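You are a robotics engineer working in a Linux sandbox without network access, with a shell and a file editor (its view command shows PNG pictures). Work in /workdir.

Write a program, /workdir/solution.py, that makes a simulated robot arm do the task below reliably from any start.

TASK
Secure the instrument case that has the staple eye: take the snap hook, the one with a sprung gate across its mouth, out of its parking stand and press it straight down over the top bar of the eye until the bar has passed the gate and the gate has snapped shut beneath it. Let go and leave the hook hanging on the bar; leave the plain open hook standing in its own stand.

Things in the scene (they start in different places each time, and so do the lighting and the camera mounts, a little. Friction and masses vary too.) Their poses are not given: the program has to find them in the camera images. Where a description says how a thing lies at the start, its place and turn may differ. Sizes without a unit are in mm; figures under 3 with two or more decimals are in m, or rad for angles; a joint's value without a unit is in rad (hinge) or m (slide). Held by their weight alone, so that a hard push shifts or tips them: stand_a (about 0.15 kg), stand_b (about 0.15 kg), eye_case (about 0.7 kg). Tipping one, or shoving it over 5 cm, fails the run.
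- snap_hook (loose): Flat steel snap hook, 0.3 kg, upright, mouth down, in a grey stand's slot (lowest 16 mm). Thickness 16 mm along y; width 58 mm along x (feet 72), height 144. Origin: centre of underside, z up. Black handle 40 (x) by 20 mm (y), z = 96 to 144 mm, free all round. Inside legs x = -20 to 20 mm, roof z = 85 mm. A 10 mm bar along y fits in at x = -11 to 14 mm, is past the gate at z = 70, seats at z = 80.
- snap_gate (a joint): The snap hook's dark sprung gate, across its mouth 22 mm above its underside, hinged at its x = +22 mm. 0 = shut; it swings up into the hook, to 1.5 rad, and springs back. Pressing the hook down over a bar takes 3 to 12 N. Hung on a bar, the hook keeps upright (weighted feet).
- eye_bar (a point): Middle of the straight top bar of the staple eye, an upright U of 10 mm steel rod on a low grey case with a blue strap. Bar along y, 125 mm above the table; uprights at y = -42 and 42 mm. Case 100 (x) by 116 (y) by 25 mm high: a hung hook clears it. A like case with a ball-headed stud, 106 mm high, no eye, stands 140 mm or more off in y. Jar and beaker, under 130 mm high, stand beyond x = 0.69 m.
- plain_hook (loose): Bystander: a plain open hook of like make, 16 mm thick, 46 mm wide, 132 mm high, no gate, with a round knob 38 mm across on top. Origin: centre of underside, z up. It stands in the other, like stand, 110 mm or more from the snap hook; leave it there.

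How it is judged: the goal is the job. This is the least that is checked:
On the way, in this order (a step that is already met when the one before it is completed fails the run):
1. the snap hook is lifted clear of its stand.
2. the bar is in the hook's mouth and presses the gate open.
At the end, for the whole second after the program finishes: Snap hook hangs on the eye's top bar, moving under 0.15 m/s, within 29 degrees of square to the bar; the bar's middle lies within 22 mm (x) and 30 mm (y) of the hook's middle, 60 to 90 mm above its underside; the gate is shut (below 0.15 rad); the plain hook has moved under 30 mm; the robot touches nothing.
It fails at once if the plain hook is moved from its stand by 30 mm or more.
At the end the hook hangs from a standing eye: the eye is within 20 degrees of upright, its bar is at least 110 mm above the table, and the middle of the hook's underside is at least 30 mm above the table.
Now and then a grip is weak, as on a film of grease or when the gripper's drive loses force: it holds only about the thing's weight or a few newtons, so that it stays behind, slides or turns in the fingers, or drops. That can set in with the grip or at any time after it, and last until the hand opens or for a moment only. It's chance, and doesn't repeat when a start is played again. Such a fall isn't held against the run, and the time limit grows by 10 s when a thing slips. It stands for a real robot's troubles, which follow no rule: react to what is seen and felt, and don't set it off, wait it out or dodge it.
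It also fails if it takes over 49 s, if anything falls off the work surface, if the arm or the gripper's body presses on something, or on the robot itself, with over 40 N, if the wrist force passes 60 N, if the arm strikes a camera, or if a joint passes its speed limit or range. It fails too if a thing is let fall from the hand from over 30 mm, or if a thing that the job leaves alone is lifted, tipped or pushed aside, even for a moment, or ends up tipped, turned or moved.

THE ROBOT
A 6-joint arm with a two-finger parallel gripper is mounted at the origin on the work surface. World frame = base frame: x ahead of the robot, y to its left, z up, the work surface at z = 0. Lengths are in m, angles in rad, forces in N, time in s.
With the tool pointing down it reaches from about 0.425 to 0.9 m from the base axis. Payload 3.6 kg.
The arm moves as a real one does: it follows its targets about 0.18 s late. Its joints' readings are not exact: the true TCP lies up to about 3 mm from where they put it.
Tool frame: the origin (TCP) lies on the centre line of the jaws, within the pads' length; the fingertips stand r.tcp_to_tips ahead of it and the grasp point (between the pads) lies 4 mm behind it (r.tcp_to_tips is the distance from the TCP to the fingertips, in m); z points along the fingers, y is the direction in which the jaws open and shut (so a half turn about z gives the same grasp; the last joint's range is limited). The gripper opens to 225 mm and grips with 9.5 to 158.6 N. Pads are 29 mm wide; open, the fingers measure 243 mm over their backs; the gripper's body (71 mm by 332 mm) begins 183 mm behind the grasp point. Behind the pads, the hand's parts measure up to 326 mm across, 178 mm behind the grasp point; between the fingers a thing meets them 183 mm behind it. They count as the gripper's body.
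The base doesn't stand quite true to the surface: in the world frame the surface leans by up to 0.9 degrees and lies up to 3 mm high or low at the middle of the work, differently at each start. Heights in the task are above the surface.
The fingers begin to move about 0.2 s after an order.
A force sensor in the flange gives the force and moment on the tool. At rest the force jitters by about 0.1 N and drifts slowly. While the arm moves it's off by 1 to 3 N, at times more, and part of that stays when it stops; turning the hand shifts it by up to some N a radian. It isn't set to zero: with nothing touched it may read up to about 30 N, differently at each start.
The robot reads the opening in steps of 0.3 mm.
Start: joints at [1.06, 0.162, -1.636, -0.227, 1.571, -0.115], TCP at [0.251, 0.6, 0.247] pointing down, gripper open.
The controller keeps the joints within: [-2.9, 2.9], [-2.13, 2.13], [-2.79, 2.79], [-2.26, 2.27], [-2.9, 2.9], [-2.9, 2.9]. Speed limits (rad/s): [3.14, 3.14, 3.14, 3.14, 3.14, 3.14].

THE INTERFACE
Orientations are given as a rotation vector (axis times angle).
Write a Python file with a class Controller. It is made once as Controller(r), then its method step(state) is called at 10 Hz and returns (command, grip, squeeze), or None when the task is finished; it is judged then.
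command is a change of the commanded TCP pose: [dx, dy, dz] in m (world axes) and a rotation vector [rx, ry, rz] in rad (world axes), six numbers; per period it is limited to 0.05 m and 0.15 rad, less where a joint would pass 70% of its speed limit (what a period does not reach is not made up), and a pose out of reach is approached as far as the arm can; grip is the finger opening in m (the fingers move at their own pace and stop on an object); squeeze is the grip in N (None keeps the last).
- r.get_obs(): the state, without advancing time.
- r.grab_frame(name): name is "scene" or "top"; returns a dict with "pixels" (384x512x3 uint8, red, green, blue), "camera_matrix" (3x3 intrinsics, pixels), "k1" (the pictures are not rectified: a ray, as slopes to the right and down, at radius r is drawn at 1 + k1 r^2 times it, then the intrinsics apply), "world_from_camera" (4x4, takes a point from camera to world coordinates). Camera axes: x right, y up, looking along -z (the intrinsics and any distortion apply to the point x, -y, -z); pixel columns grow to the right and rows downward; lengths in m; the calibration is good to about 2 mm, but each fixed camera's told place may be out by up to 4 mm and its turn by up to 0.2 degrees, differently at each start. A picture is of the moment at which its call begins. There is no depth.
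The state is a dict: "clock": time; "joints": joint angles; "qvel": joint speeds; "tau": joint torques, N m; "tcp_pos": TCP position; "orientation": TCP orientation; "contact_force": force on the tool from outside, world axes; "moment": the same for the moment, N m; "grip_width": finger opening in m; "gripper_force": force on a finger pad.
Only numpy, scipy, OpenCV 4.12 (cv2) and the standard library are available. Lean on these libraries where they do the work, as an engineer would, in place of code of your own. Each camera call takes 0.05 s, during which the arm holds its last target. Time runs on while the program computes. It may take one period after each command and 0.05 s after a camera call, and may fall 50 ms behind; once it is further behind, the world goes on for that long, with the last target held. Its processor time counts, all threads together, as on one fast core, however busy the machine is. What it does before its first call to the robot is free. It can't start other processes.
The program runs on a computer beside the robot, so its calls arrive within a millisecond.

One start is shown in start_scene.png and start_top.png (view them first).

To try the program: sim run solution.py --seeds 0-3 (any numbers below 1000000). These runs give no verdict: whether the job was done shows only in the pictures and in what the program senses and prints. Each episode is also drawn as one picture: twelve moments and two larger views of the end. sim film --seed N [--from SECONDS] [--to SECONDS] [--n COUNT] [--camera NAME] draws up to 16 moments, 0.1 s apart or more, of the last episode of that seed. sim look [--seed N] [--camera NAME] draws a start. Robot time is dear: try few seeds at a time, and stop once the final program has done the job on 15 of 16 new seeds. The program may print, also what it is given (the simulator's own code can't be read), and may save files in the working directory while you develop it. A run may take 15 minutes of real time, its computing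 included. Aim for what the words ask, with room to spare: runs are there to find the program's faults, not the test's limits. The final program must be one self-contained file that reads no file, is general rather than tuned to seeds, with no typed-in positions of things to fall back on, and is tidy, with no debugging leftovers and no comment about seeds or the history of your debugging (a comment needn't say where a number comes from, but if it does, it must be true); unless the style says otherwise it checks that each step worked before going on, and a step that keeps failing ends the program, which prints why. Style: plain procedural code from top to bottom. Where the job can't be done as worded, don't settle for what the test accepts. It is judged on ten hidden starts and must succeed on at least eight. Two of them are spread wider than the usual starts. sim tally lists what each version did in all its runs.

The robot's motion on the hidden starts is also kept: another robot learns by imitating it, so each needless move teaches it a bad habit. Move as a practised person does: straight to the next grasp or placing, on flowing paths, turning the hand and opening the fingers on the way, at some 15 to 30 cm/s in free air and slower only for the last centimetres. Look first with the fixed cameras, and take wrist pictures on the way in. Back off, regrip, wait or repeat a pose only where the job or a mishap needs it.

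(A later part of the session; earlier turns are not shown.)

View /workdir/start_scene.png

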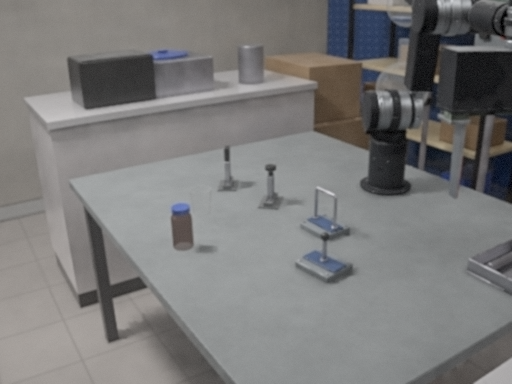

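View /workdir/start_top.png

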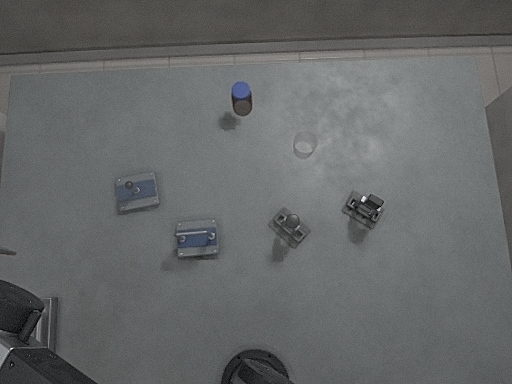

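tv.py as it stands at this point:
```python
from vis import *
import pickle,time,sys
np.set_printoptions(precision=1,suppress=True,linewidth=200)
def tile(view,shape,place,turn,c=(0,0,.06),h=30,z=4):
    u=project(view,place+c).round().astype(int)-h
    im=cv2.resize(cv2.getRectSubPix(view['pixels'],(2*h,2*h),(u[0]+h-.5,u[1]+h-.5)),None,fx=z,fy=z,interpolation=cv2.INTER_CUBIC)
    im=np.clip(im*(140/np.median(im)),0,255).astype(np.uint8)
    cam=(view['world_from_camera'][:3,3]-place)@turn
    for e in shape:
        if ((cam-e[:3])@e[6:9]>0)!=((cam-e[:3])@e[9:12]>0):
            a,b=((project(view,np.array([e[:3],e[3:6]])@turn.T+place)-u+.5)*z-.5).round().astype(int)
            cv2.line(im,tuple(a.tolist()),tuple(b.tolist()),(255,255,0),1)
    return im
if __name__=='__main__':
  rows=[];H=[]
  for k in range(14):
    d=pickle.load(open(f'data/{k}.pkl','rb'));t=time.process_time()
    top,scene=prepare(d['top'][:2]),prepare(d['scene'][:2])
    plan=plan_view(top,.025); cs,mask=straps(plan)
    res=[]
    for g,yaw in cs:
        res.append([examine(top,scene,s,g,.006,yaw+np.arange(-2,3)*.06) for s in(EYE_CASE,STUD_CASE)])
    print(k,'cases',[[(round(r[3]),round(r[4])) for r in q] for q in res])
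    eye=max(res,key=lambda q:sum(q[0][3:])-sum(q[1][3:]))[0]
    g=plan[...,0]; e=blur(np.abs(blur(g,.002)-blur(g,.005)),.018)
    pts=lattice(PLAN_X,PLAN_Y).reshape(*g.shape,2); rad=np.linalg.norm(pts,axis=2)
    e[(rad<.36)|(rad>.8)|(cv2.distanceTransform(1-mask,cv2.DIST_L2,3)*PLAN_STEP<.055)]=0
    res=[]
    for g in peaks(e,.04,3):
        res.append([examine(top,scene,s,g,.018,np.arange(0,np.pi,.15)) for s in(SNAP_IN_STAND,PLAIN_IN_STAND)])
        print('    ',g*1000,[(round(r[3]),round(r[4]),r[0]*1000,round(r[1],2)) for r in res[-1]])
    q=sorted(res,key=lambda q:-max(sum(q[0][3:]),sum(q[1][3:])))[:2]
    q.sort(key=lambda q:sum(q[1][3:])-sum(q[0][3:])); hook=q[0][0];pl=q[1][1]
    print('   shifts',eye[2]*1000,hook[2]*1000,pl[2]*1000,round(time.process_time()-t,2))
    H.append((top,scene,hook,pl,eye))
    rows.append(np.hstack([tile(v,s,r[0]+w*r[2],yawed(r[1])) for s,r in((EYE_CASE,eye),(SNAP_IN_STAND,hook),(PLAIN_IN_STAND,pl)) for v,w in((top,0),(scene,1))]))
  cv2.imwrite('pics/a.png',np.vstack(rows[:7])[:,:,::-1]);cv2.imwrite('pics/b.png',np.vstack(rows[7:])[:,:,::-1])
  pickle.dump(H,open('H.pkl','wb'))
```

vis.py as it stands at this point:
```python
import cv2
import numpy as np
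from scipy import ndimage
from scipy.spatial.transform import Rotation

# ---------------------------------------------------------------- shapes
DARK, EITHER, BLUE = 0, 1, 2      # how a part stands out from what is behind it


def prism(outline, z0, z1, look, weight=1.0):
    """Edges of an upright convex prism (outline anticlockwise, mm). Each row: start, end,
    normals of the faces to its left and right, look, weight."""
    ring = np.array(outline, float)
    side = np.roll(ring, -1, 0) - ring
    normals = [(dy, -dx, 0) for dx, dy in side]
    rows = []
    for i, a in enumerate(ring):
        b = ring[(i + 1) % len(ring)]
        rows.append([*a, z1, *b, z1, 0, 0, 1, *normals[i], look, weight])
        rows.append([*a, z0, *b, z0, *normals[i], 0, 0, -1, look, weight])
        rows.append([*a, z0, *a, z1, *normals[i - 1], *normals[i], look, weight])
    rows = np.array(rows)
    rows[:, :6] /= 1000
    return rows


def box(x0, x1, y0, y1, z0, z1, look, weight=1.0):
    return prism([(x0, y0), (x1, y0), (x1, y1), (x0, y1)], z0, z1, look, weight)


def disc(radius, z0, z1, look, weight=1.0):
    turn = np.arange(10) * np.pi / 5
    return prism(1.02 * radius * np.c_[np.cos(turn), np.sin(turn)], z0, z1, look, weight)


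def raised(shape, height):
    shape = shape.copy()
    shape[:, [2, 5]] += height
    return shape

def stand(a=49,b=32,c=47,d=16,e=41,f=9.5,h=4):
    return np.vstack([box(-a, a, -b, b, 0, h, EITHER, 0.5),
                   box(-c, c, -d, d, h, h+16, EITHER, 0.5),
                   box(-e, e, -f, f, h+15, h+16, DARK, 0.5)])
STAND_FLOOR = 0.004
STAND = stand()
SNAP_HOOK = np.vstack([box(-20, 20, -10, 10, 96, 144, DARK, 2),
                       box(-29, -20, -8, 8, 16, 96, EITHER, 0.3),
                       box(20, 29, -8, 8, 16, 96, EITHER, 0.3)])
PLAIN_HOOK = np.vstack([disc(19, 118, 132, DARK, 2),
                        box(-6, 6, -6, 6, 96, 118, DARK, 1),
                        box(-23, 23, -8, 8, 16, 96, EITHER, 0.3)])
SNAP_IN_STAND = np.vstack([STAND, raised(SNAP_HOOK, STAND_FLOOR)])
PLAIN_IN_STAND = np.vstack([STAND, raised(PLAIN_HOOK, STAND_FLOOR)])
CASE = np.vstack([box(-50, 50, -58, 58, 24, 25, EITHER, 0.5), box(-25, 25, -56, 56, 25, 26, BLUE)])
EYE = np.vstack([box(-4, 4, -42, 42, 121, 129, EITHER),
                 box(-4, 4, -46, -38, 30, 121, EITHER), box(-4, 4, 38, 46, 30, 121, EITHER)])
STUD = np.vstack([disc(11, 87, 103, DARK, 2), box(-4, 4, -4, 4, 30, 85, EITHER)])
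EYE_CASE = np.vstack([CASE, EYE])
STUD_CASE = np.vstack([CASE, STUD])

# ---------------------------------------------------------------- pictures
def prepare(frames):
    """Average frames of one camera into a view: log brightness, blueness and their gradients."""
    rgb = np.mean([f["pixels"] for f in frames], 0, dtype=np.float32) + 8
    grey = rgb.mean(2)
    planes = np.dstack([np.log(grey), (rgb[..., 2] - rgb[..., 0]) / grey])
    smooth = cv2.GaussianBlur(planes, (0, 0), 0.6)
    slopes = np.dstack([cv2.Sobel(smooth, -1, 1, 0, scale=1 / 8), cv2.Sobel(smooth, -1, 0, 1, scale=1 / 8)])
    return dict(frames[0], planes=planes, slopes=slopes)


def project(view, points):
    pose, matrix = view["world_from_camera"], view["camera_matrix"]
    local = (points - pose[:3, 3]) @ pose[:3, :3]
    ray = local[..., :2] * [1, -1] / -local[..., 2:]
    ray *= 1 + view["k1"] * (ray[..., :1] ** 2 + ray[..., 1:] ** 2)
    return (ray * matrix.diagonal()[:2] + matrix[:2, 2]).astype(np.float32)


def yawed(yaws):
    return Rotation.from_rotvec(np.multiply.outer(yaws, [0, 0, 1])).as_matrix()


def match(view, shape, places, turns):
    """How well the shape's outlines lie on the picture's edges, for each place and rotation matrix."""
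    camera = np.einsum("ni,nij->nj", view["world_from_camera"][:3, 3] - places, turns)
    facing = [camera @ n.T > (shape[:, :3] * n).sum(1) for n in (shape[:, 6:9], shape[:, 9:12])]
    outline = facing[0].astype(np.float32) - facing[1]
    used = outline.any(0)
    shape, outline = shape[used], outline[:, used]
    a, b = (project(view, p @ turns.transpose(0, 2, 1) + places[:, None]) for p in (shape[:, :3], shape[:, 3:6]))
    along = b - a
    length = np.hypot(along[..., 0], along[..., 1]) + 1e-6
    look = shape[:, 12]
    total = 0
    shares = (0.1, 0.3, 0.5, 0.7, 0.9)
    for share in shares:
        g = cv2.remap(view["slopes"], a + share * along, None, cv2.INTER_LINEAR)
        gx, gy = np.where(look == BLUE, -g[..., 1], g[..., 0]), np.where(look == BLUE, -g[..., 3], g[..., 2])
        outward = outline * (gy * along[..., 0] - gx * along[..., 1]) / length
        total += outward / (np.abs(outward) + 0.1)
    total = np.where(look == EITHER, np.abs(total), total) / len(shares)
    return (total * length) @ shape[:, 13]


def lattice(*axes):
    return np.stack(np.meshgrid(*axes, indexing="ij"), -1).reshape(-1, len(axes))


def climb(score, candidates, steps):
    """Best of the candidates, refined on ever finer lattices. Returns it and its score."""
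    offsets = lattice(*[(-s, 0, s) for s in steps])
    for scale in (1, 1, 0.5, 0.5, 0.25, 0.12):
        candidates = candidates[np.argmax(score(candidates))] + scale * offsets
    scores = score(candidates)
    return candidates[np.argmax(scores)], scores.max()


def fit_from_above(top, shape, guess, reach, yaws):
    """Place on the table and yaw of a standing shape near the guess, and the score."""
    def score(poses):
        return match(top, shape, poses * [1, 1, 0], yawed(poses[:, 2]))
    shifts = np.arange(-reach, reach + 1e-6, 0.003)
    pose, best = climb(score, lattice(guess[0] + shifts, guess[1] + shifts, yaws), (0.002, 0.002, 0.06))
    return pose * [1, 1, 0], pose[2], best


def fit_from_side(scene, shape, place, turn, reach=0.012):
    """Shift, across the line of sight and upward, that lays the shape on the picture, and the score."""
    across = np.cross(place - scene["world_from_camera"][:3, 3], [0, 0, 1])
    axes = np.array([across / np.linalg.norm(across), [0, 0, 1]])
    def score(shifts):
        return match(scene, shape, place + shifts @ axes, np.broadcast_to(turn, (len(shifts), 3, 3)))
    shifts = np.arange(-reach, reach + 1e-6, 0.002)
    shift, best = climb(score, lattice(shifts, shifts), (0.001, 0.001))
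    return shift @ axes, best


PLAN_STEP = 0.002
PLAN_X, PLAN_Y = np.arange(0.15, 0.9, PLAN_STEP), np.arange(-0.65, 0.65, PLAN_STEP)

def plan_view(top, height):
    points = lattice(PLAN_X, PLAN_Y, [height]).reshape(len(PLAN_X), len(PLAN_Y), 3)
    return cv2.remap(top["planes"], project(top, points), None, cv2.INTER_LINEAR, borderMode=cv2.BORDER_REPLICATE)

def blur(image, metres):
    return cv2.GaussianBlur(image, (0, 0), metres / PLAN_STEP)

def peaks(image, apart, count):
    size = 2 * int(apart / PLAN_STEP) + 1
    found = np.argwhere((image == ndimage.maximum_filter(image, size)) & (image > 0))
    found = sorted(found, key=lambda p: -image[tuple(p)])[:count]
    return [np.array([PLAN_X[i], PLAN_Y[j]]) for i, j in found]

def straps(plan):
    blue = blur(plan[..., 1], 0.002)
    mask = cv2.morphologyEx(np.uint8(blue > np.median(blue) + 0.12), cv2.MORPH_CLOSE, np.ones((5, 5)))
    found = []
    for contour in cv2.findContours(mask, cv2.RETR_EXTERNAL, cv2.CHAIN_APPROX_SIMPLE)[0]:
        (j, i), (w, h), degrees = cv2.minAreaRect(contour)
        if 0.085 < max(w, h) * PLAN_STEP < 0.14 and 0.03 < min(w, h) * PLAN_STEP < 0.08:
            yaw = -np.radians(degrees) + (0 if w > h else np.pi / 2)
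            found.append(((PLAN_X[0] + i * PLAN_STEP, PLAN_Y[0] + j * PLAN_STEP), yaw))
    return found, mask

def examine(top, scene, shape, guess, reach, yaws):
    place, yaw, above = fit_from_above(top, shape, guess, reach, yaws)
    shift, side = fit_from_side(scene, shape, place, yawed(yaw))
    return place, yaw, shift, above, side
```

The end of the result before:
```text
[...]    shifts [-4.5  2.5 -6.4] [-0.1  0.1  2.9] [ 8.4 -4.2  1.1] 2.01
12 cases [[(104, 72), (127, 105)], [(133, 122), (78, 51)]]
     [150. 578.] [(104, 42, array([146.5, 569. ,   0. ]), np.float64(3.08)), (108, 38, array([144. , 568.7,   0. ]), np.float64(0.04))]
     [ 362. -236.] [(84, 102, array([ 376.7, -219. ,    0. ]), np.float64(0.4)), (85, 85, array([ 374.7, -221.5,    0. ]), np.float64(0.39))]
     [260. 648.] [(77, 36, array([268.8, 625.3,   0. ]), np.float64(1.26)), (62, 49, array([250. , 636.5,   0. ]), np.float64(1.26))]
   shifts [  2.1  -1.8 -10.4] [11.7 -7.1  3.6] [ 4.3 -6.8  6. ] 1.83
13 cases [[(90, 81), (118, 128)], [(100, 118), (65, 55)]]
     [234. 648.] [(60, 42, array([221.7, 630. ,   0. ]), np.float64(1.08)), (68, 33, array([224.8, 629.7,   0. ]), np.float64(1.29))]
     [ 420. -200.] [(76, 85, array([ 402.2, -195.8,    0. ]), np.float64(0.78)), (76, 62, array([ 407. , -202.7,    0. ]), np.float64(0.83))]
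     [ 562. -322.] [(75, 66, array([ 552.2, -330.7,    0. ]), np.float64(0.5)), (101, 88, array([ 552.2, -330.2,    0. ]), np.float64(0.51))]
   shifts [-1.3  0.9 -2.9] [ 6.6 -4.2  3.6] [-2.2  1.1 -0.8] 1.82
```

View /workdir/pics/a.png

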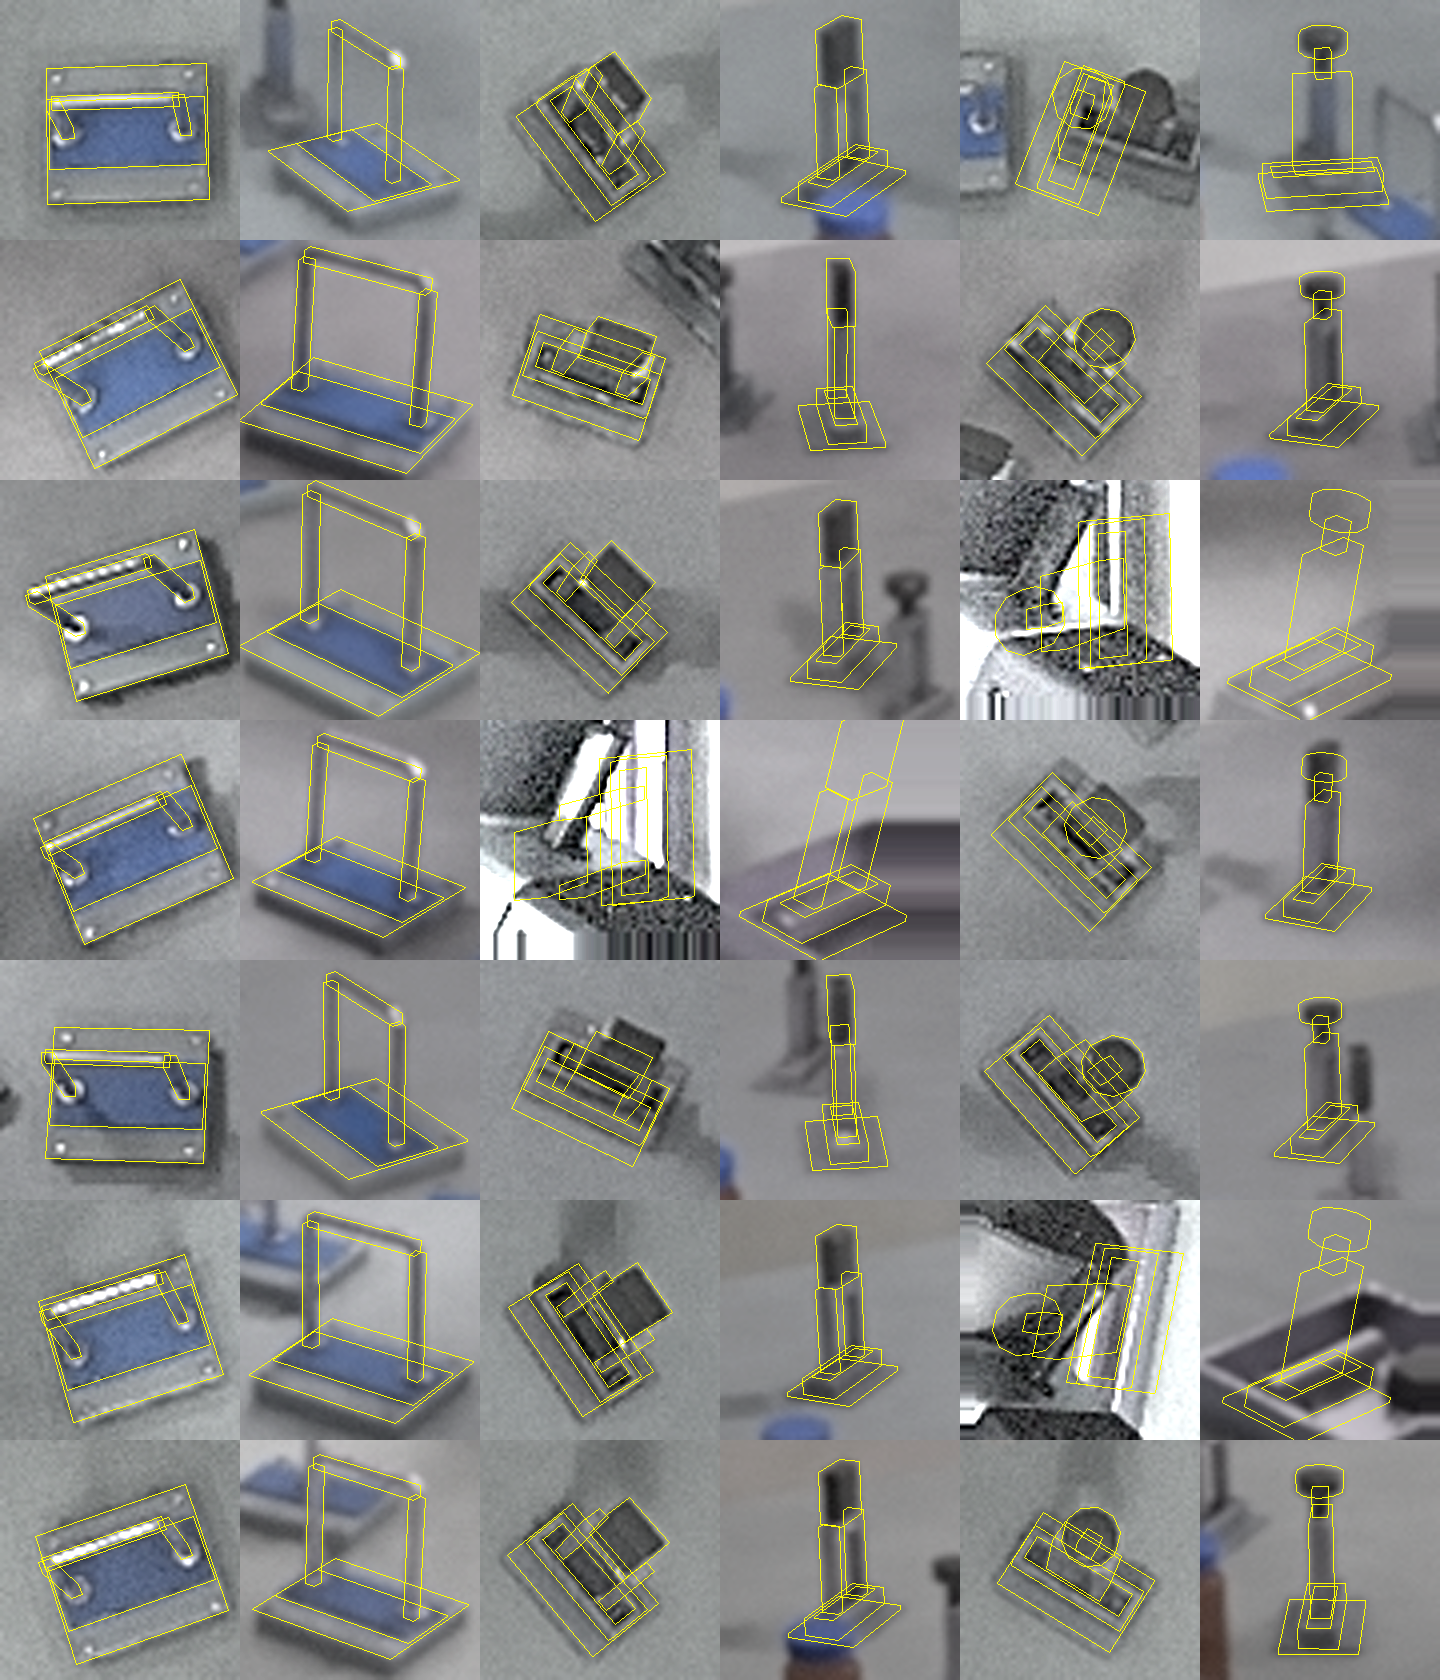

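```bash
cd /workdir; cat >> vis.py <<'E'

def stands(plan, free, count):
    """The likeliest places and yaws of parking stands, from their outline in a plan view."""
    grey = blur(plan[..., 0], 0.0015)
    gx, gy = cv2.Sobel(grey, -1, 0, 1, scale=1 / 8), cv2.Sobel(grey, -1, 1, 0, scale=1 / 8)
    size = np.hypot(gx, gy) + 0.05
    double = np.dstack([gx * gx - gy * gy, 2 * gx * gy]) / size[..., None] ** 2
    yaws = np.arange(0, np.pi, np.pi / 20)
    offsets = np.arange(-32, 33) * PLAN_STEP * 1000
    scores = []
    for yaw in yaws:
        u, v = np.moveaxis(lattice(offsets, offsets, [0]).reshape(65, 65, 3) @ yawed(yaw), -1, 0)[:2]
        u, v = np.abs(u), np.abs(v)
        kernel = 1.0 * ((np.abs(u - 46) < 7) & (v < 34)) - 1.0 * ((u < 46) & (np.abs(v - 21) < 15))
        lengthwise = double[..., 0] * np.cos(2 * yaw) + double[..., 1] * np.sin(2 * yaw)
        scores.append(cv2.filter2D(lengthwise.astype(np.float32), -1, kernel))
    best = np.max(scores, 0) * free
    tops = np.argwhere((best == ndimage.maximum_filter(best, 41)) & (best > 0))
    tops = sorted(tops, key=lambda p: -best[tuple(p)])[:count]
    return [((PLAN_X[i], PLAN_Y[j]), yaws[np.argmax([s[i, j] for s in scores])],best[i,j]) for i, j in tops]
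E
sed -i 's/np.arange(0.15, 0.9, PLAN_STEP), np.arange(-0.65, 0.65, PLAN_STEP)/np.arange(0.2, 0.85, PLAN_STEP), np.arange(-0.6, 0.6, PLAN_STEP)/' vis.py
python3 - <<'E'
s=open('/workdir/tv.py').read()
a=s.index("    g=plan[...,0]");b=s.index("    q=sorted")
s=s[:a]+'''    pts=lattice(PLAN_X,PLAN_Y).reshape(*mask.shape,2); rad=np.linalg.norm(pts,axis=2)
    free=(rad>.35)&(rad<.85)&(cv2.distanceTransform(1-mask,cv2.DIST_L2,3)*PLAN_STEP>.05)&(np.linalg.norm(pts-[.25,.6],axis=2)>.2)
    res=[]
    for g,yaw,sc in stands(plan_view(top,.015),free,3):
        res.append([examine(top,scene,s,g,.012,yaw+np.arange(-2,3)*.08) for s in(SNAP_IN_STAND,PLAIN_IN_STAND)])
        print('    ',round(sc),round(yaw,2),[(round(r[3]),round(r[4]),(r[0][:2]-g)*1000,float(round(r[1],2))) for r in res[-1]])
'''+s[b:]
open('/workdir/tv.py','w').write(s)
E
python3 tv.py | grep -v cases
cat > fd.py <<'E'
from vis import *
import pickle
H=pickle.load(open('H.pkl','rb'))
def tot(shape,idx):
    return [round(sum(match(h[v],shape,(h[i][0]+v*h[i][2])[None],yawed(h[i][1])[None])[0] for h in H for i in idx)) for v in(0,1)]
for nm,fn,rng,idx in [('plate a',lambda p:box(-p,p,-32,32,0,4,1),range(44,56),(2,3)),('plate b',lambda p:box(-49,49,-p,p,0,4,1),range(27,38),(2,3)),
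 ('rim c',lambda p:box(-p,p,-16,16,4,20,1),range(42,54),(2,3)),('rim d',lambda p:box(-47,47,-p,p,4,20,1),range(12,21),(2,3)),
 ('slot e',lambda p:box(-p,p,-9.5,9.5,19,20,0),range(35,46),(2,3)),('slot f',lambda p:box(-41,41,-p,p,19,20,0),range(6,14),(2,3)),
 ('handle dz',lambda p:box(-20,20,-10,10,96+p,144+p,0),range(0,10),(2,)),('knob z0',lambda p:disc(19,p,136,0),range(114,130,2),(3,)),('neck',lambda p:box(-p,p,-p,p,100,122,0),range(4,10),(3,)),
 ('strap w',lambda p:box(-p,p,-56,56,25,26,2),range(22,29),(4,)),('strap l',lambda p:box(-25,25,-p,p,25,26,2),range(52,60),(4,)),('bar z',lambda p:box(-4,4,-42,42,p-4,p+4,1),range(121,130),(4,))]:
    print(nm,[(p,*tot(fn(p),idx)) for p in rng])
E
python3 fd.py
```

View /workdir/pics/b.png

```text
     252 0.47 [(118, 97, array([0.5, 2. ]), 0.57), (94, 69, array([-0.5,  1.5]), 0.57)]
     204 1.26 [(82, 61, array([-3.2, -1.7]), 1.27), (91, 77, array([-2.5, -1.5]), 1.26)]
     124 2.2 [(47, 35, array([ 8.2, 13. ]), 2.13), (29, 36, array([-4. , -1.7]), 2.18)]
   shifts [-5.   3.1  5.5] [-10.1   4.6   4.6] [-9.1  5.2  3.4] 0.72
     233 1.26 [(97, 95, array([-9.8, -3.7]), 1.18), (93, 62, array([-13. ,  -2.3]), 1.18)]
     184 0.79 [(72, 46, array([13.3,  2.7]), 0.71), (70, 22, array([ -7.7, -14.7]), 0.82)]
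     107 2.04 [(29, 17, array([-9.5,  9. ]), 1.95), (29, 13, array([-7.3,  1. ]), 2.03)]
   shifts [ 5.1 -4.2 -9.8] [ 4.4 -2.5 -3.3] [12.9 -6.6 -8.9] 0.62
     245 0.31 [(84, 59, array([ 9.7, 10.7]), 0.5), (84, 80, array([3.8, 6.8]), 0.5)]
     211 0.63 [(116, 91, array([-1. , -1.7]), 0.69), (90, 64, array([-2.3, -1.3]), 0.69)]
     197 1.73 [(48, 19, array([7.3, 1.7]), 1.78), (51, 16, array([2.8, 4.3]), 1.77)]
   shifts [-4.6  3.6 -3.6] [ -8.5   4.5 -10.4] [ -6.6   3.8 -10.9] 0.7
     232 0.63 [(86, 66, array([-2.3, -1.8]), 0.56), (107, 87, array([-1. , -0.5]), 0.57)]
     170 0.63 [(83, 99, array([-0.8, -0.7]), 0.66), (69, 74, array([-6.7,  9.5]), 0.68)]
     121 1.88 [(51, 20, array([-8.3, -3.7]), 2.01), (38, 22, array([ 4.5, -6.7]), 1.99)]
   shifts [ 1.2 -0.9 -1.9] [ 4.7 -2.9 -0.1] [ 7.  -3.6 -3.4] 0.63
     224 0.63 [(102, 58, array([-3.3, -2.3]), 0.69), (115, 71, array([-1. , -0.3]), 0.71)]
     220 1.1 [(90, 77, array([-2.5, -0.3]), 1.14), (84, 38, array([-2.8,  0. ]), 1.13)]
     191 2.36 [(67, 21, array([0.8, 5.5]), 2.36), (61, 31, array([18.7, 11.2]), 2.48)]
   shifts [-0.1  0.1 -4.9] [ 0.   0.  -3.3] [ 1.5 -0.8 -4.9] 0.47
     246 0.63 [(120, 95, array([4. , 0.3]), 0.63), (98, 76, array([4.2, 3.8]), 0.62)]
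     204 0.47 [(83, 70, array([5.3, 7. ]), 0.56), (83, 95, array([-0.5,  3.8]), 0.56)]
     143 2.04 [(28, 74, array([ 3.3, -3. ]), 1.94), (32, 66, array([-18. ,  -6.2]), 2.0)]
   shifts [ 0.4 -0.3 -3. ] [ 1.  -0.5  4.1] [ 1.4 -0.8  1.9] 0.48
     196 0.63 [(120, 99, array([3.2, 1. ]), 0.69), (95, 80, array([2.5, 3.5]), 0.69)]
     160 1.1 [(71, 80, array([5.3, 4.8]), 1.0), (92, 92, array([ 1., -1.]), 1.02)]
     91 2.2 [(23, 75, array([-11. ,  -7.7]), 1.96), (22, 69, array([-15. , -11.7]), 1.94)]
   shifts [ 5.4 -3.8 -5.2] [ 2.8 -1.2  0.1] [ 2.8 -1.4 -1.5] 0.58
     254 0.0 [(32, 24, array([7.2, 0.7]), 0.18), (44, 46, array([-12.3,   3.3]), 0.02)]
     229 1.41 [(82, 67, array([-6. , -6.7]), 1.26), (104, 78, array([-4.8,  0.8]), 1.32)]
     180 0.79 [(85, 92, array([1. , 8.8]), 0.83), (69, 57, array([10.8,  4.5]), 0.83)]
   shifts [-2.6  2.2 -9.1] [-5.6  3.3 -2.6] [-5.1  2.5 -4.6] 0.68
     256 1.41 [(79, 64, array([ -9. , -12.7]), 1.27), (102, 76, array([-7. , -6.8]), 1.3)]
     233 1.73 [(62, 20, array([-7.2,  2.2]), 1.66), (53, 22, array([3.3, 8.3]), 1.67)]
     222 0.79 [(91, 86, array([-1.7, -4. ]), 0.81), (85, 55, array([-8.2,  4. ]), 0.94)]
   shifts [-3.6  2.5  0.4] [-5.5  3.5  1.1] [-2.9  1.4 -2.9] 0.57
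     227 0.94 [(110, 98, array([2.7, 0.3]), 0.96), (84, 70, array([0.3, 2.5]), 0.96)]
     214 0.79 [(86, 72, array([-1.2,  0.2]), 0.87), (115, 85, array([-1.2,  0.5]), 0.87)]
     120 1.73 [(17, 50, array([12.3,  0.7]), 1.58), (18, 49, array([ 4.7, -3. ]), 1.63)]
   shifts [ 0.9 -0.6 -5.6] [-2.3  1.2 -2.1] [-0.1  0.1 -3.3] 0.71
     216 1.1 [(80, 14, array([-0.8,  8.2]), 0.95), (75, 33, array([9.7, 0. ]), 0.97)]
     155 0.94 [(67, 58, array([4.7, 1.7]), 0.75), (78, 77, array([0.5, 2.5]), 0.97)]
     75 1.88 [(34, 17, array([-5.5,  7.3]), 1.85), (30, 17, array([ 3.5, 10.3]), 1.85)]
   shifts [ 2.7 -2.  -4.4] [ 0.   0.  -8.1] [-1.2  0.7 -4.5] 0.75
     271 0.47 [(89, 69, array([ 0.2, -8.2]), 0.49), (112, 78, array([ 0., -6.]), 0.5)]
     206 0.63 [(108, 95, array([ 3. , -0.7]), 0.69), (76, 77, array([ 2.8, -0.5]), 0.69)]
     131 1.73 [(40, 14, array([ -5.8, -12.2]), 1.63), (35, 15, array([2.5, 7.3]), 1.63)]
   shifts [-4.5  2.5 -6.4] [ 0.2 -0.1  2.9] [ 0.9 -0.4 -0.5] 0.7
     255 0.31 [(87, 102, array([-5.7,  0.8]), 0.39), (85, 85, array([-11. ,   6.7]), 0.39)]
     193 0.63 [(77, 66, array([ 2., 13.]), 0.74), (93, 91, array([-5. ,  6.8]), 0.72)]
     151 2.04 [(33, 96, array([ 12.2, -10.2]), 2.17), (31, 54, array([ 6.7, -2.2]), 2.18)]
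   shifts [  2.   -1.7 -10.4] [ 5.5 -3.3  1.6] [ 6.7 -3.8 -5.1] 0.67
     186 0.47 [(75, 66, array([-1.7, -0.5]), 0.51), (101, 88, array([-1.8, -0.2]), 0.52)]
     183 0.94 [(71, 85, array([-6.7, -3.5]), 0.8), (76, 62, array([-15. ,   5.2]), 0.83)]
     167 2.2 [(62, 18, array([-3. ,  6.2]), 2.21), (43, 16, array([-6.5,  9.3]), 2.23)]
   shifts [-1.3  0.9 -2.9] [-9.7  6.   0.9] [-2.1  1.  -0.9] 0.7
plate a [(44, 638, 504), (45, 621, 521), (46, 622, 538), (47, 649, 552), (48, 647, 565), (49, 650, 578), (50, 612, 587), (51, 649, 595), (52, 739, 602), (53, 816, 607), (54, 868, 610), (55, 886, 613)]
plate b [(27, 458, 454), (28, 478, 478), (29, 489, 502), (30, 520, 528), (31, 579, 553), (32, 650, 578), (33, 672, 598), (34, 655, 614), (35, 674, 626), (36, 721, 633), (37, 762, 635)]
rim c [(42, 779, 461), (43, 783, 475), (44, 769, 488), (45, 758, 499), (46, 775, 510), (47, 789, 519), (48, 754, 528), (49, 735, 535), (50, 741, 542), (51, 776, 547), (52, 838, 552), (53, 883, 555)]
rim d [(12, 701, 452), (13, 684, 477), (14, 688, 496), (15, 754, 510), (16, 789, 519), (17, 707, 524), (18, 649, 522), (19, 663, 514), (20, 693, 502)]
slot e [(35, 357, 206), (36, 410, 205), (37, 486, 204), (38, 585, 203), (39, 691, 202), (40, 785, 201), (41, 848, 200), (42, 873, 198), (43, 873, 197), (44, 849, 196), (45, 806, 196)]
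slot f [(6, 370, 173), (7, 537, 188), (8, 695, 198), (9, 824, 201), (10, 833, 197), (11, 738, 187), (12, 601, 172), (13, 463, 156)]
handle dz [(0, 314, 349), (1, 324, 359), (2, 330, 365), (3, 334, 369), (4, 337, 370), (5, 336, 368), (6, 334, 363), (7, 331, 356), (8, 326, 347), (9, 320, 335)]
knob z0 [(114, 309, 225), (116, 329, 232), (118, 348, 240), (120, 361, 245), (122, 369, 243), (124, 373, 234), (126, 373, 215), (128, 369, 181)]
neck [(4, -9, 144), (5, -13, 155), (6, -12, 162), (7, -7, 167), (8, 2, 169), (9, 16, 170)]
strap w [(22, 520, 430), (23, 545, 446), (24, 561, 459), (25, 567, 467), (26, 563, 471), (27, 547, 471), (28, 521, 468)]
strap l [(52, 504, 442), (53, 526, 452), (54, 545, 459), (55, 558, 464), (56, 567, 467), (57, 571, 467), (58, 571, 466), (59, 569, 464)]
bar z [(121, 476, 202), (122, 501, 250), (123, 519, 285), (124, 530, 311), (125, 537, 323), (126, 537, 317), (127, 530, 292), (128, 517, 259), (129, 495, 219)]
```

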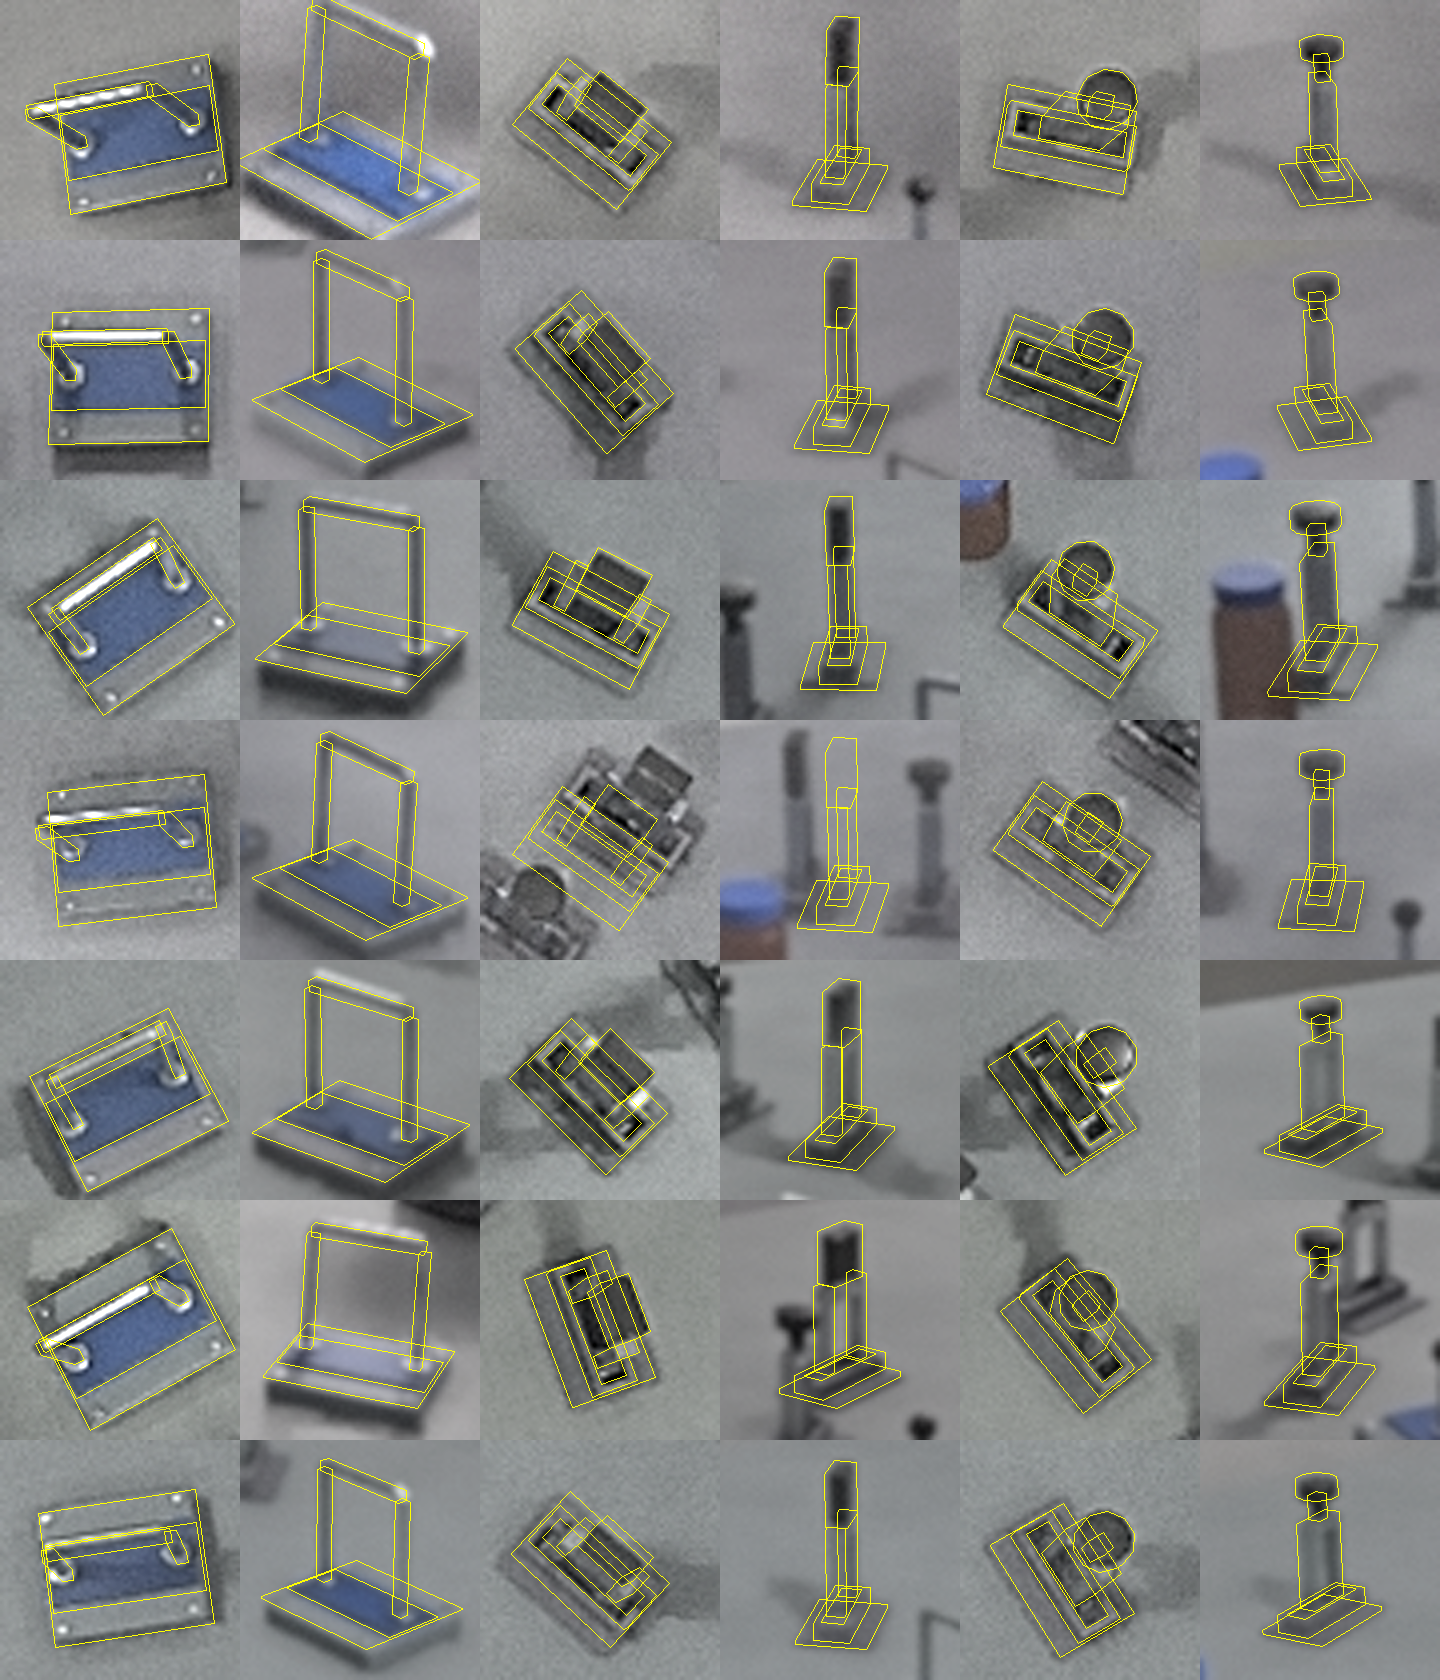

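```bash
cd /workdir; cat > fd2.py <<'E'
from vis import *
import pickle
H=pickle.load(open('H.pkl','rb'))
r=np.arange(-280,281)*.00025
def crop(v,p,yaw,z):
    P=lattice(r,r,[z]).reshape(561,561,3)@yawed(yaw).T+p
    g=cv2.remap(v['planes'][...,0],project(v,P),None,cv2.INTER_CUBIC); return g-np.median(g)
o=[np.mean([crop(h[0],h[i][0],h[i][1],z) for k,h in enumerate(H) for i in idx if not(k in(1,10) and i<4)],0) for z,idx in((.004,(2,3)),(.02,(2,3)),(.025,(4,)))]
o=(np.hstack(o)*250+160).clip(0,255).astype(np.uint8)
for t in range(3):
  for i in range(0,561,40): o[i,t*561:t*561+8]=255;o[:8,t*561+i]=255
cv2.imwrite('pics/a.png',o)
E
python3 fd2.py
```

View /workdir/pics/a.png

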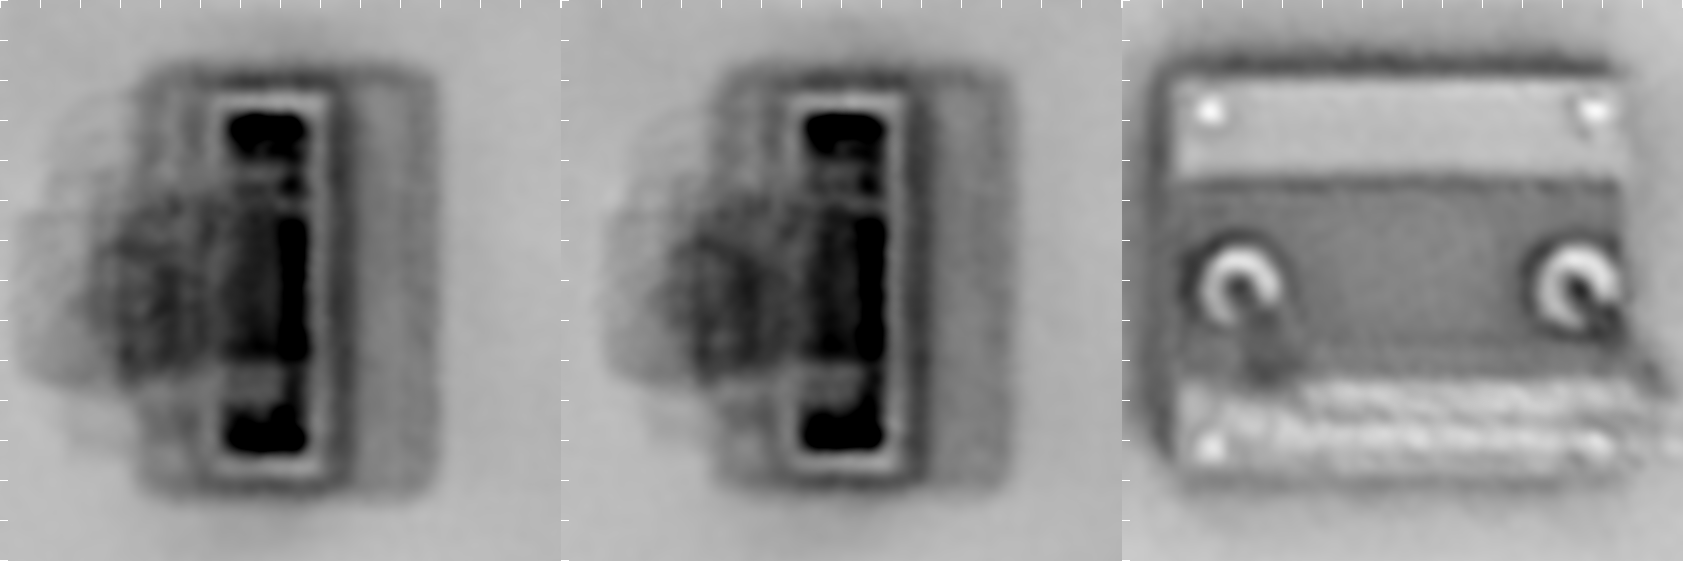

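```bash
cd /workdir; python3 - <<'E'
s=open('vis.py').read()
s=s[:s.index('def stands(')]+'''def stands(plan, free, count):
    """The likeliest places and yaws of parking stands: a pale rim round a dark slot, on a plate."""
    def detail(image):
        return blur(image, 0.0012) - blur(image, 0.006)
    picture = np.tanh(detail(plan[..., 0]) / 0.15)
    yaws = np.arange(0, np.pi, np.pi / 24)
    offsets = np.arange(-36, 37) * PLAN_STEP * 1000
    grid = lattice(offsets, offsets, [0]).reshape(73, 73, 3)
    scores = []
    for yaw in yaws:
        u, v, _ = np.abs(grid @ yawed(yaw)).transpose(2, 0, 1)
        pattern = sum(shade * np.clip(np.minimum(a - u, b - v) / 2 + 0.5, 0, 1)
                      for a, b, shade in ((55, 38, -0.3), (48, 16, 0.3), (42.5, 10, -0.7)))
        scores.append(cv2.filter2D(picture, -1, detail(pattern)))
    best = np.max(scores, 0) * free
    tops = np.argwhere((best == ndimage.maximum_filter(best, 21)) & (best > 0))
    tops = sorted(tops, key=lambda p: -best[tuple(p)])[:count]
    return [((PLAN_X[i], PLAN_Y[j]), yaws[np.argmax([s[i, j] for s in scores])],best[i,j]) for i, j in tops]
'''
s=s.replace('a=49,b=32,c=47,d=16,e=41,f=9.5','a=55,b=38,c=48,d=16,e=42.5,f=10').replace('disc(19, 118, 132','disc(19, 119, 132').replace('box(-6, 6, -6, 6, 96, 118','box(-7, 7, -7, 7, 96, 119').replace('-25, 25, -56, 56','-25, 25, -57, 57')
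open('vis.py','w').write(s)
E
sed -i 's/plan_view(top,.015),free,3/plan_view(top,.02),free,4/; s/g,.012,yaw+np.arange(-2,3)\*.08/g,.006,yaw+np.arange(-1,2)*.07/' tv.py; python3 tv.py | grep -v cases
```

```text
     68 1.31 [(96, 63, array([ 1. , -2.5]), 1.25), (109, 79, array([ 0.7, -2.2]), 1.25)]
     61 0.52 [(125, 97, array([ 2. , -2.3]), 0.56), (103, 72, array([ 2., -2.]), 0.57)]
     37 0.65 [(33, 16, array([-3.5, -1.3]), 0.61), (39, 15, array([-3.5, -5.2]), 0.62)]
     33 2.75 [(36, 17, array([-2.7, -1. ]), 2.73), (30, 14, array([ 1.5, -1. ]), 2.76)]
   shifts [-4.8  3.   5.6] [-10.    4.5   4.9] [-8.3  4.7  3.8] 0.52
     65 0.79 [(86, 69, array([-0.5, -0.5]), 0.71), (114, 91, array([0.3, 0.7]), 0.72)]
     64 1.18 [(107, 97, array([ 3. , -2.2]), 1.18), (102, 65, array([-1. , -0.2]), 1.18)]
     27 2.36 [(55, 26, array([ 1. , -0.7]), 2.22), (59, 23, array([8.3, 8.8]), 2.4)]
     26 2.62 [(18, 57, array([-8.7,  7.7]), 2.5), (19, 34, array([4.5, 7. ]), 2.76)]
   shifts [ 6.  -4.9 -8. ] [ 3.4 -1.9 -3.3] [ 7.3 -3.6 -5.5] 0.46
     78 0.65 [(119, 93, array([ 1. , -1.5]), 0.69), (96, 68, array([-1.7,  0. ]), 0.68)]
     59 0.52 [(94, 62, array([6.3, 1.3]), 0.5), (93, 82, array([-0.7, -3. ]), 0.48)]
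     35 2.23 [(40, 19, array([-2.8, -7.3]), 2.3), (32, 28, array([-10.5,  11.5]), 2.27)]
     33 0.65 [(40, 30, array([-6. , 11.3]), 0.62), (22, 17, array([6.2, 1.7]), 0.68)]
   shifts [-4.4  3.5 -3.9] [-8.5  4.5 -9.9] [ -6.2   3.6 -10. ] 0.48
     80 0.65 [(102, 99, array([ 1.5, -1. ]), 0.68), (84, 77, array([ 1.2, -1. ]), 0.68)]
     79 0.52 [(98, 67, array([-0.5, -0.3]), 0.56), (122, 89, array([-0.7, -0.5]), 0.56)]
     36 0.13 [(47, 46, array([-11.7,  -5. ]), -0.02), (32, 71, array([-5.5, -2. ]), 0.12)]
     20 2.23 [(68, 16, array([-5. , -1.8]), 2.29), (47, 18, array([-6.5, -5.5]), 2.13)]
   shifts [ 1.2 -0.9 -1.9] [ 4.4 -2.7 -0.2] [ 7.5 -3.8 -2. ] 0.49
     68 0.65 [(108, 60, array([-1.3, -0.5]), 0.7), (128, 73, array([-0.5,  0.3]), 0.69)]
     65 1.18 [(98, 79, array([-0.7, -2.8]), 1.14), (87, 41, array([ 2.5, -3.3]), 1.16)]
     41 1.18 [(36, 53, array([-6.7,  7.3]), 1.33), (35, 22, array([-5.2, -5.5]), 1.15)]
     39 2.36 [(54, 19, array([  8.8, -10. ]), 2.41), (60, 21, array([-1.3, -3.5]), 2.37)]
   shifts [-0.1  0.1 -4.8] [-2.2  1.2 -4.1] [ 1.3 -0.7 -4.8] 0.48
     69 0.52 [(91, 71, array([9., 3.]), 0.55), (104, 94, array([3.2, 0. ]), 0.55)]
     60 0.65 [(140, 97, array([1.8, 0. ]), 0.64), (116, 79, array([1.5, 1. ]), 0.62)]
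     41 2.23 [(45, 50, array([-4.8,  3.3]), 2.26), (40, 16, array([ 5.5, -1.5]), 2.2)]
     36 0.52 [(34, 62, array([0.7, 3.5]), 0.52), (43, 95, array([-2.7, 11.8]), 0.49)]
   shifts [ 0.7 -0.5 -2.6] [ 1.8 -0.8  4.8] [ 1.3 -0.7  2.5] 0.5
     72 1.05 [(76, 82, array([ 2.3, -1.7]), 1.03), (110, 94, array([1. , 0.3]), 1.02)]
     61 0.65 [(135, 102, array([3.5, 0. ]), 0.69), (111, 83, array([2.5, 1.5]), 0.69)]
     37 2.23 [(42, 45, array([-7. ,  7.5]), 2.33), (37, 15, array([0.2, 1.2]), 2.24)]
     32 1.05 [(42, 60, array([4.2, 6.2]), 1.04), (52, 81, array([-1.2, -0.5]), 1.02)]
   shifts [ 5.4 -3.8 -5.2] [ 1.4 -0.6  1.2] [ 4.9 -2.5 -1.5] 0.49
     70 0.79 [(104, 95, array([ 1.2, -1. ]), 0.84), (86, 60, array([ 1., -1.]), 0.84)]
     54 0.79 [(51, 47, array([-1.3,  2. ]), 0.85), (52, 29, array([-0.5,  2. ]), 0.85)]
     52 1.31 [(84, 70, array([-2. , -6.5]), 1.26), (111, 81, array([-1. , -0.3]), 1.32)]
     46 0.92 [(50, 11, array([0.5, 5.7]), 0.87), (43, 9, array([-0.5,  3. ]), 0.85)]
   shifts [-2.6  2.2 -9.1] [-5.5  3.3 -2.4] [-5.3  2.6 -5.4] 0.51
     66 1.31 [(97, 66, array([-2. , -0.5]), 1.29), (123, 77, array([-2.3, -1.3]), 1.29)]
     61 0.79 [(103, 88, array([ 0.2, -3.7]), 0.82), (91, 58, array([-7.5,  0.2]), 0.95)]
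     45 1.57 [(29, 17, array([ -0.7, -12.5]), 1.56), (36, 16, array([2.5, 6. ]), 1.56)]
     41 1.7 [(62, 23, array([ 0.2, 10.3]), 1.68), (47, 26, array([5. , 1.5]), 1.74)]
   shifts [-3.6  2.5  0.4] [-5.2  3.3  1. ] [-2.8  1.4 -2.5] 0.47
     70 0.92 [(113, 100, array([ 2.2, -1.3]), 0.96), (99, 72, array([-0.5,  0.2]), 0.97)]
     57 0.92 [(93, 67, array([0.7, 0. ]), 0.86), (124, 89, array([0.2, 0.5]), 0.88)]
     36 2.49 [(46, 52, array([5. , 1.7]), 2.42), (31, 49, array([-8. ,  3.7]), 2.55)]
     35 2.49 [(41, 24, array([ 2. , -3.5]), 2.56), (33, 37, array([-6.5,  5.3]), 2.49)]
   shifts [ 0.7 -0.5 -5.6] [-2.   1.1 -0.6] [ 0.5 -0.2 -3.8] 0.5
     58 0.92 [(128, 80, array([ 1.3, -0.8]), 0.96), (113, 54, array([-0.3,  0.7]), 0.98)]
     52 0.92 [(76, 68, array([ 2.3, -1.5]), 0.99), (98, 79, array([0.5, 1. ]), 0.97)]
     36 2.49 [(50, 53, array([-12.5,   8. ]), 2.64), (40, 18, array([-0.2, -5.7]), 2.54)]
     35 2.62 [(51, 51, array([ 2. , -0.8]), 2.51), (34, 19, array([ 1., -3.]), 2.54)]
   shifts [ 2.7 -2.  -4.4] [-1.1  0.5 -2.8] [ 0.6 -0.3 -4.5] 0.51
     63 0.65 [(126, 97, array([-0.3, -0.5]), 0.68), (103, 80, array([ 0.7, -0.8]), 0.68)]
     57 0.52 [(101, 70, array([-3.3, -2. ]), 0.49), (129, 80, array([-3.2, -1. ]), 0.48)]
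     35 2.09 [(32, 31, array([-2. , -1.5]), 2.06), (28, 19, array([ 1.7, -5.2]), 2.09)]
     34 2.36 [(47, 54, array([ 5.5, -1.7]), 2.17), (37, 29, array([ 7.7, -8.8]), 2.29)]
   shifts [-4.5  2.5 -6.4] [-2.   1.1  2. ] [ 0.1 -0.1 -0.6] 0.53
     75 0.39 [(105, 109, array([ 0.5, -0.2]), 0.38), (87, 94, array([ 3.5, -3.2]), 0.38)]
     64 0.79 [(82, 65, array([6.3, 6. ]), 0.75), (116, 92, array([0.7, 1. ]), 0.72)]
     47 0.39 [(52, 110, array([-0.3,  5.3]), 0.34), (53, 93, array([11.5,  9.7]), 0.34)]
     38 0.65 [(30, 62, array([-0.3,  8.2]), 0.73), (45, 89, array([ 9.7, 11.5]), 0.73)]
   shifts [  2.   -1.7 -10.4] [ 4.9 -3.   1.2] [ 5.5 -3.2 -4.9] 0.54
     68 0.52 [(93, 69, array([ 0.7, -1.3]), 0.52), (122, 91, array([-0.3, -1.3]), 0.53)]
     55 0.79 [(92, 88, array([-1.,  0.]), 0.82), (82, 65, array([-3.2,  1. ]), 0.79)]
     43 0.79 [(47, 46, array([-2.8,  2.5]), 0.87), (43, 41, array([-3.2,  4. ]), 0.9)]
     32 0.92 [(55, 80, array([-5.7,  0.7]), 0.8), (46, 51, array([1.7, 7.8]), 0.83)]
   shifts [-1.3  0.9 -2.9] [-1.6  1.   2.1] [-2.9  1.4 -0.4] 0.5
```

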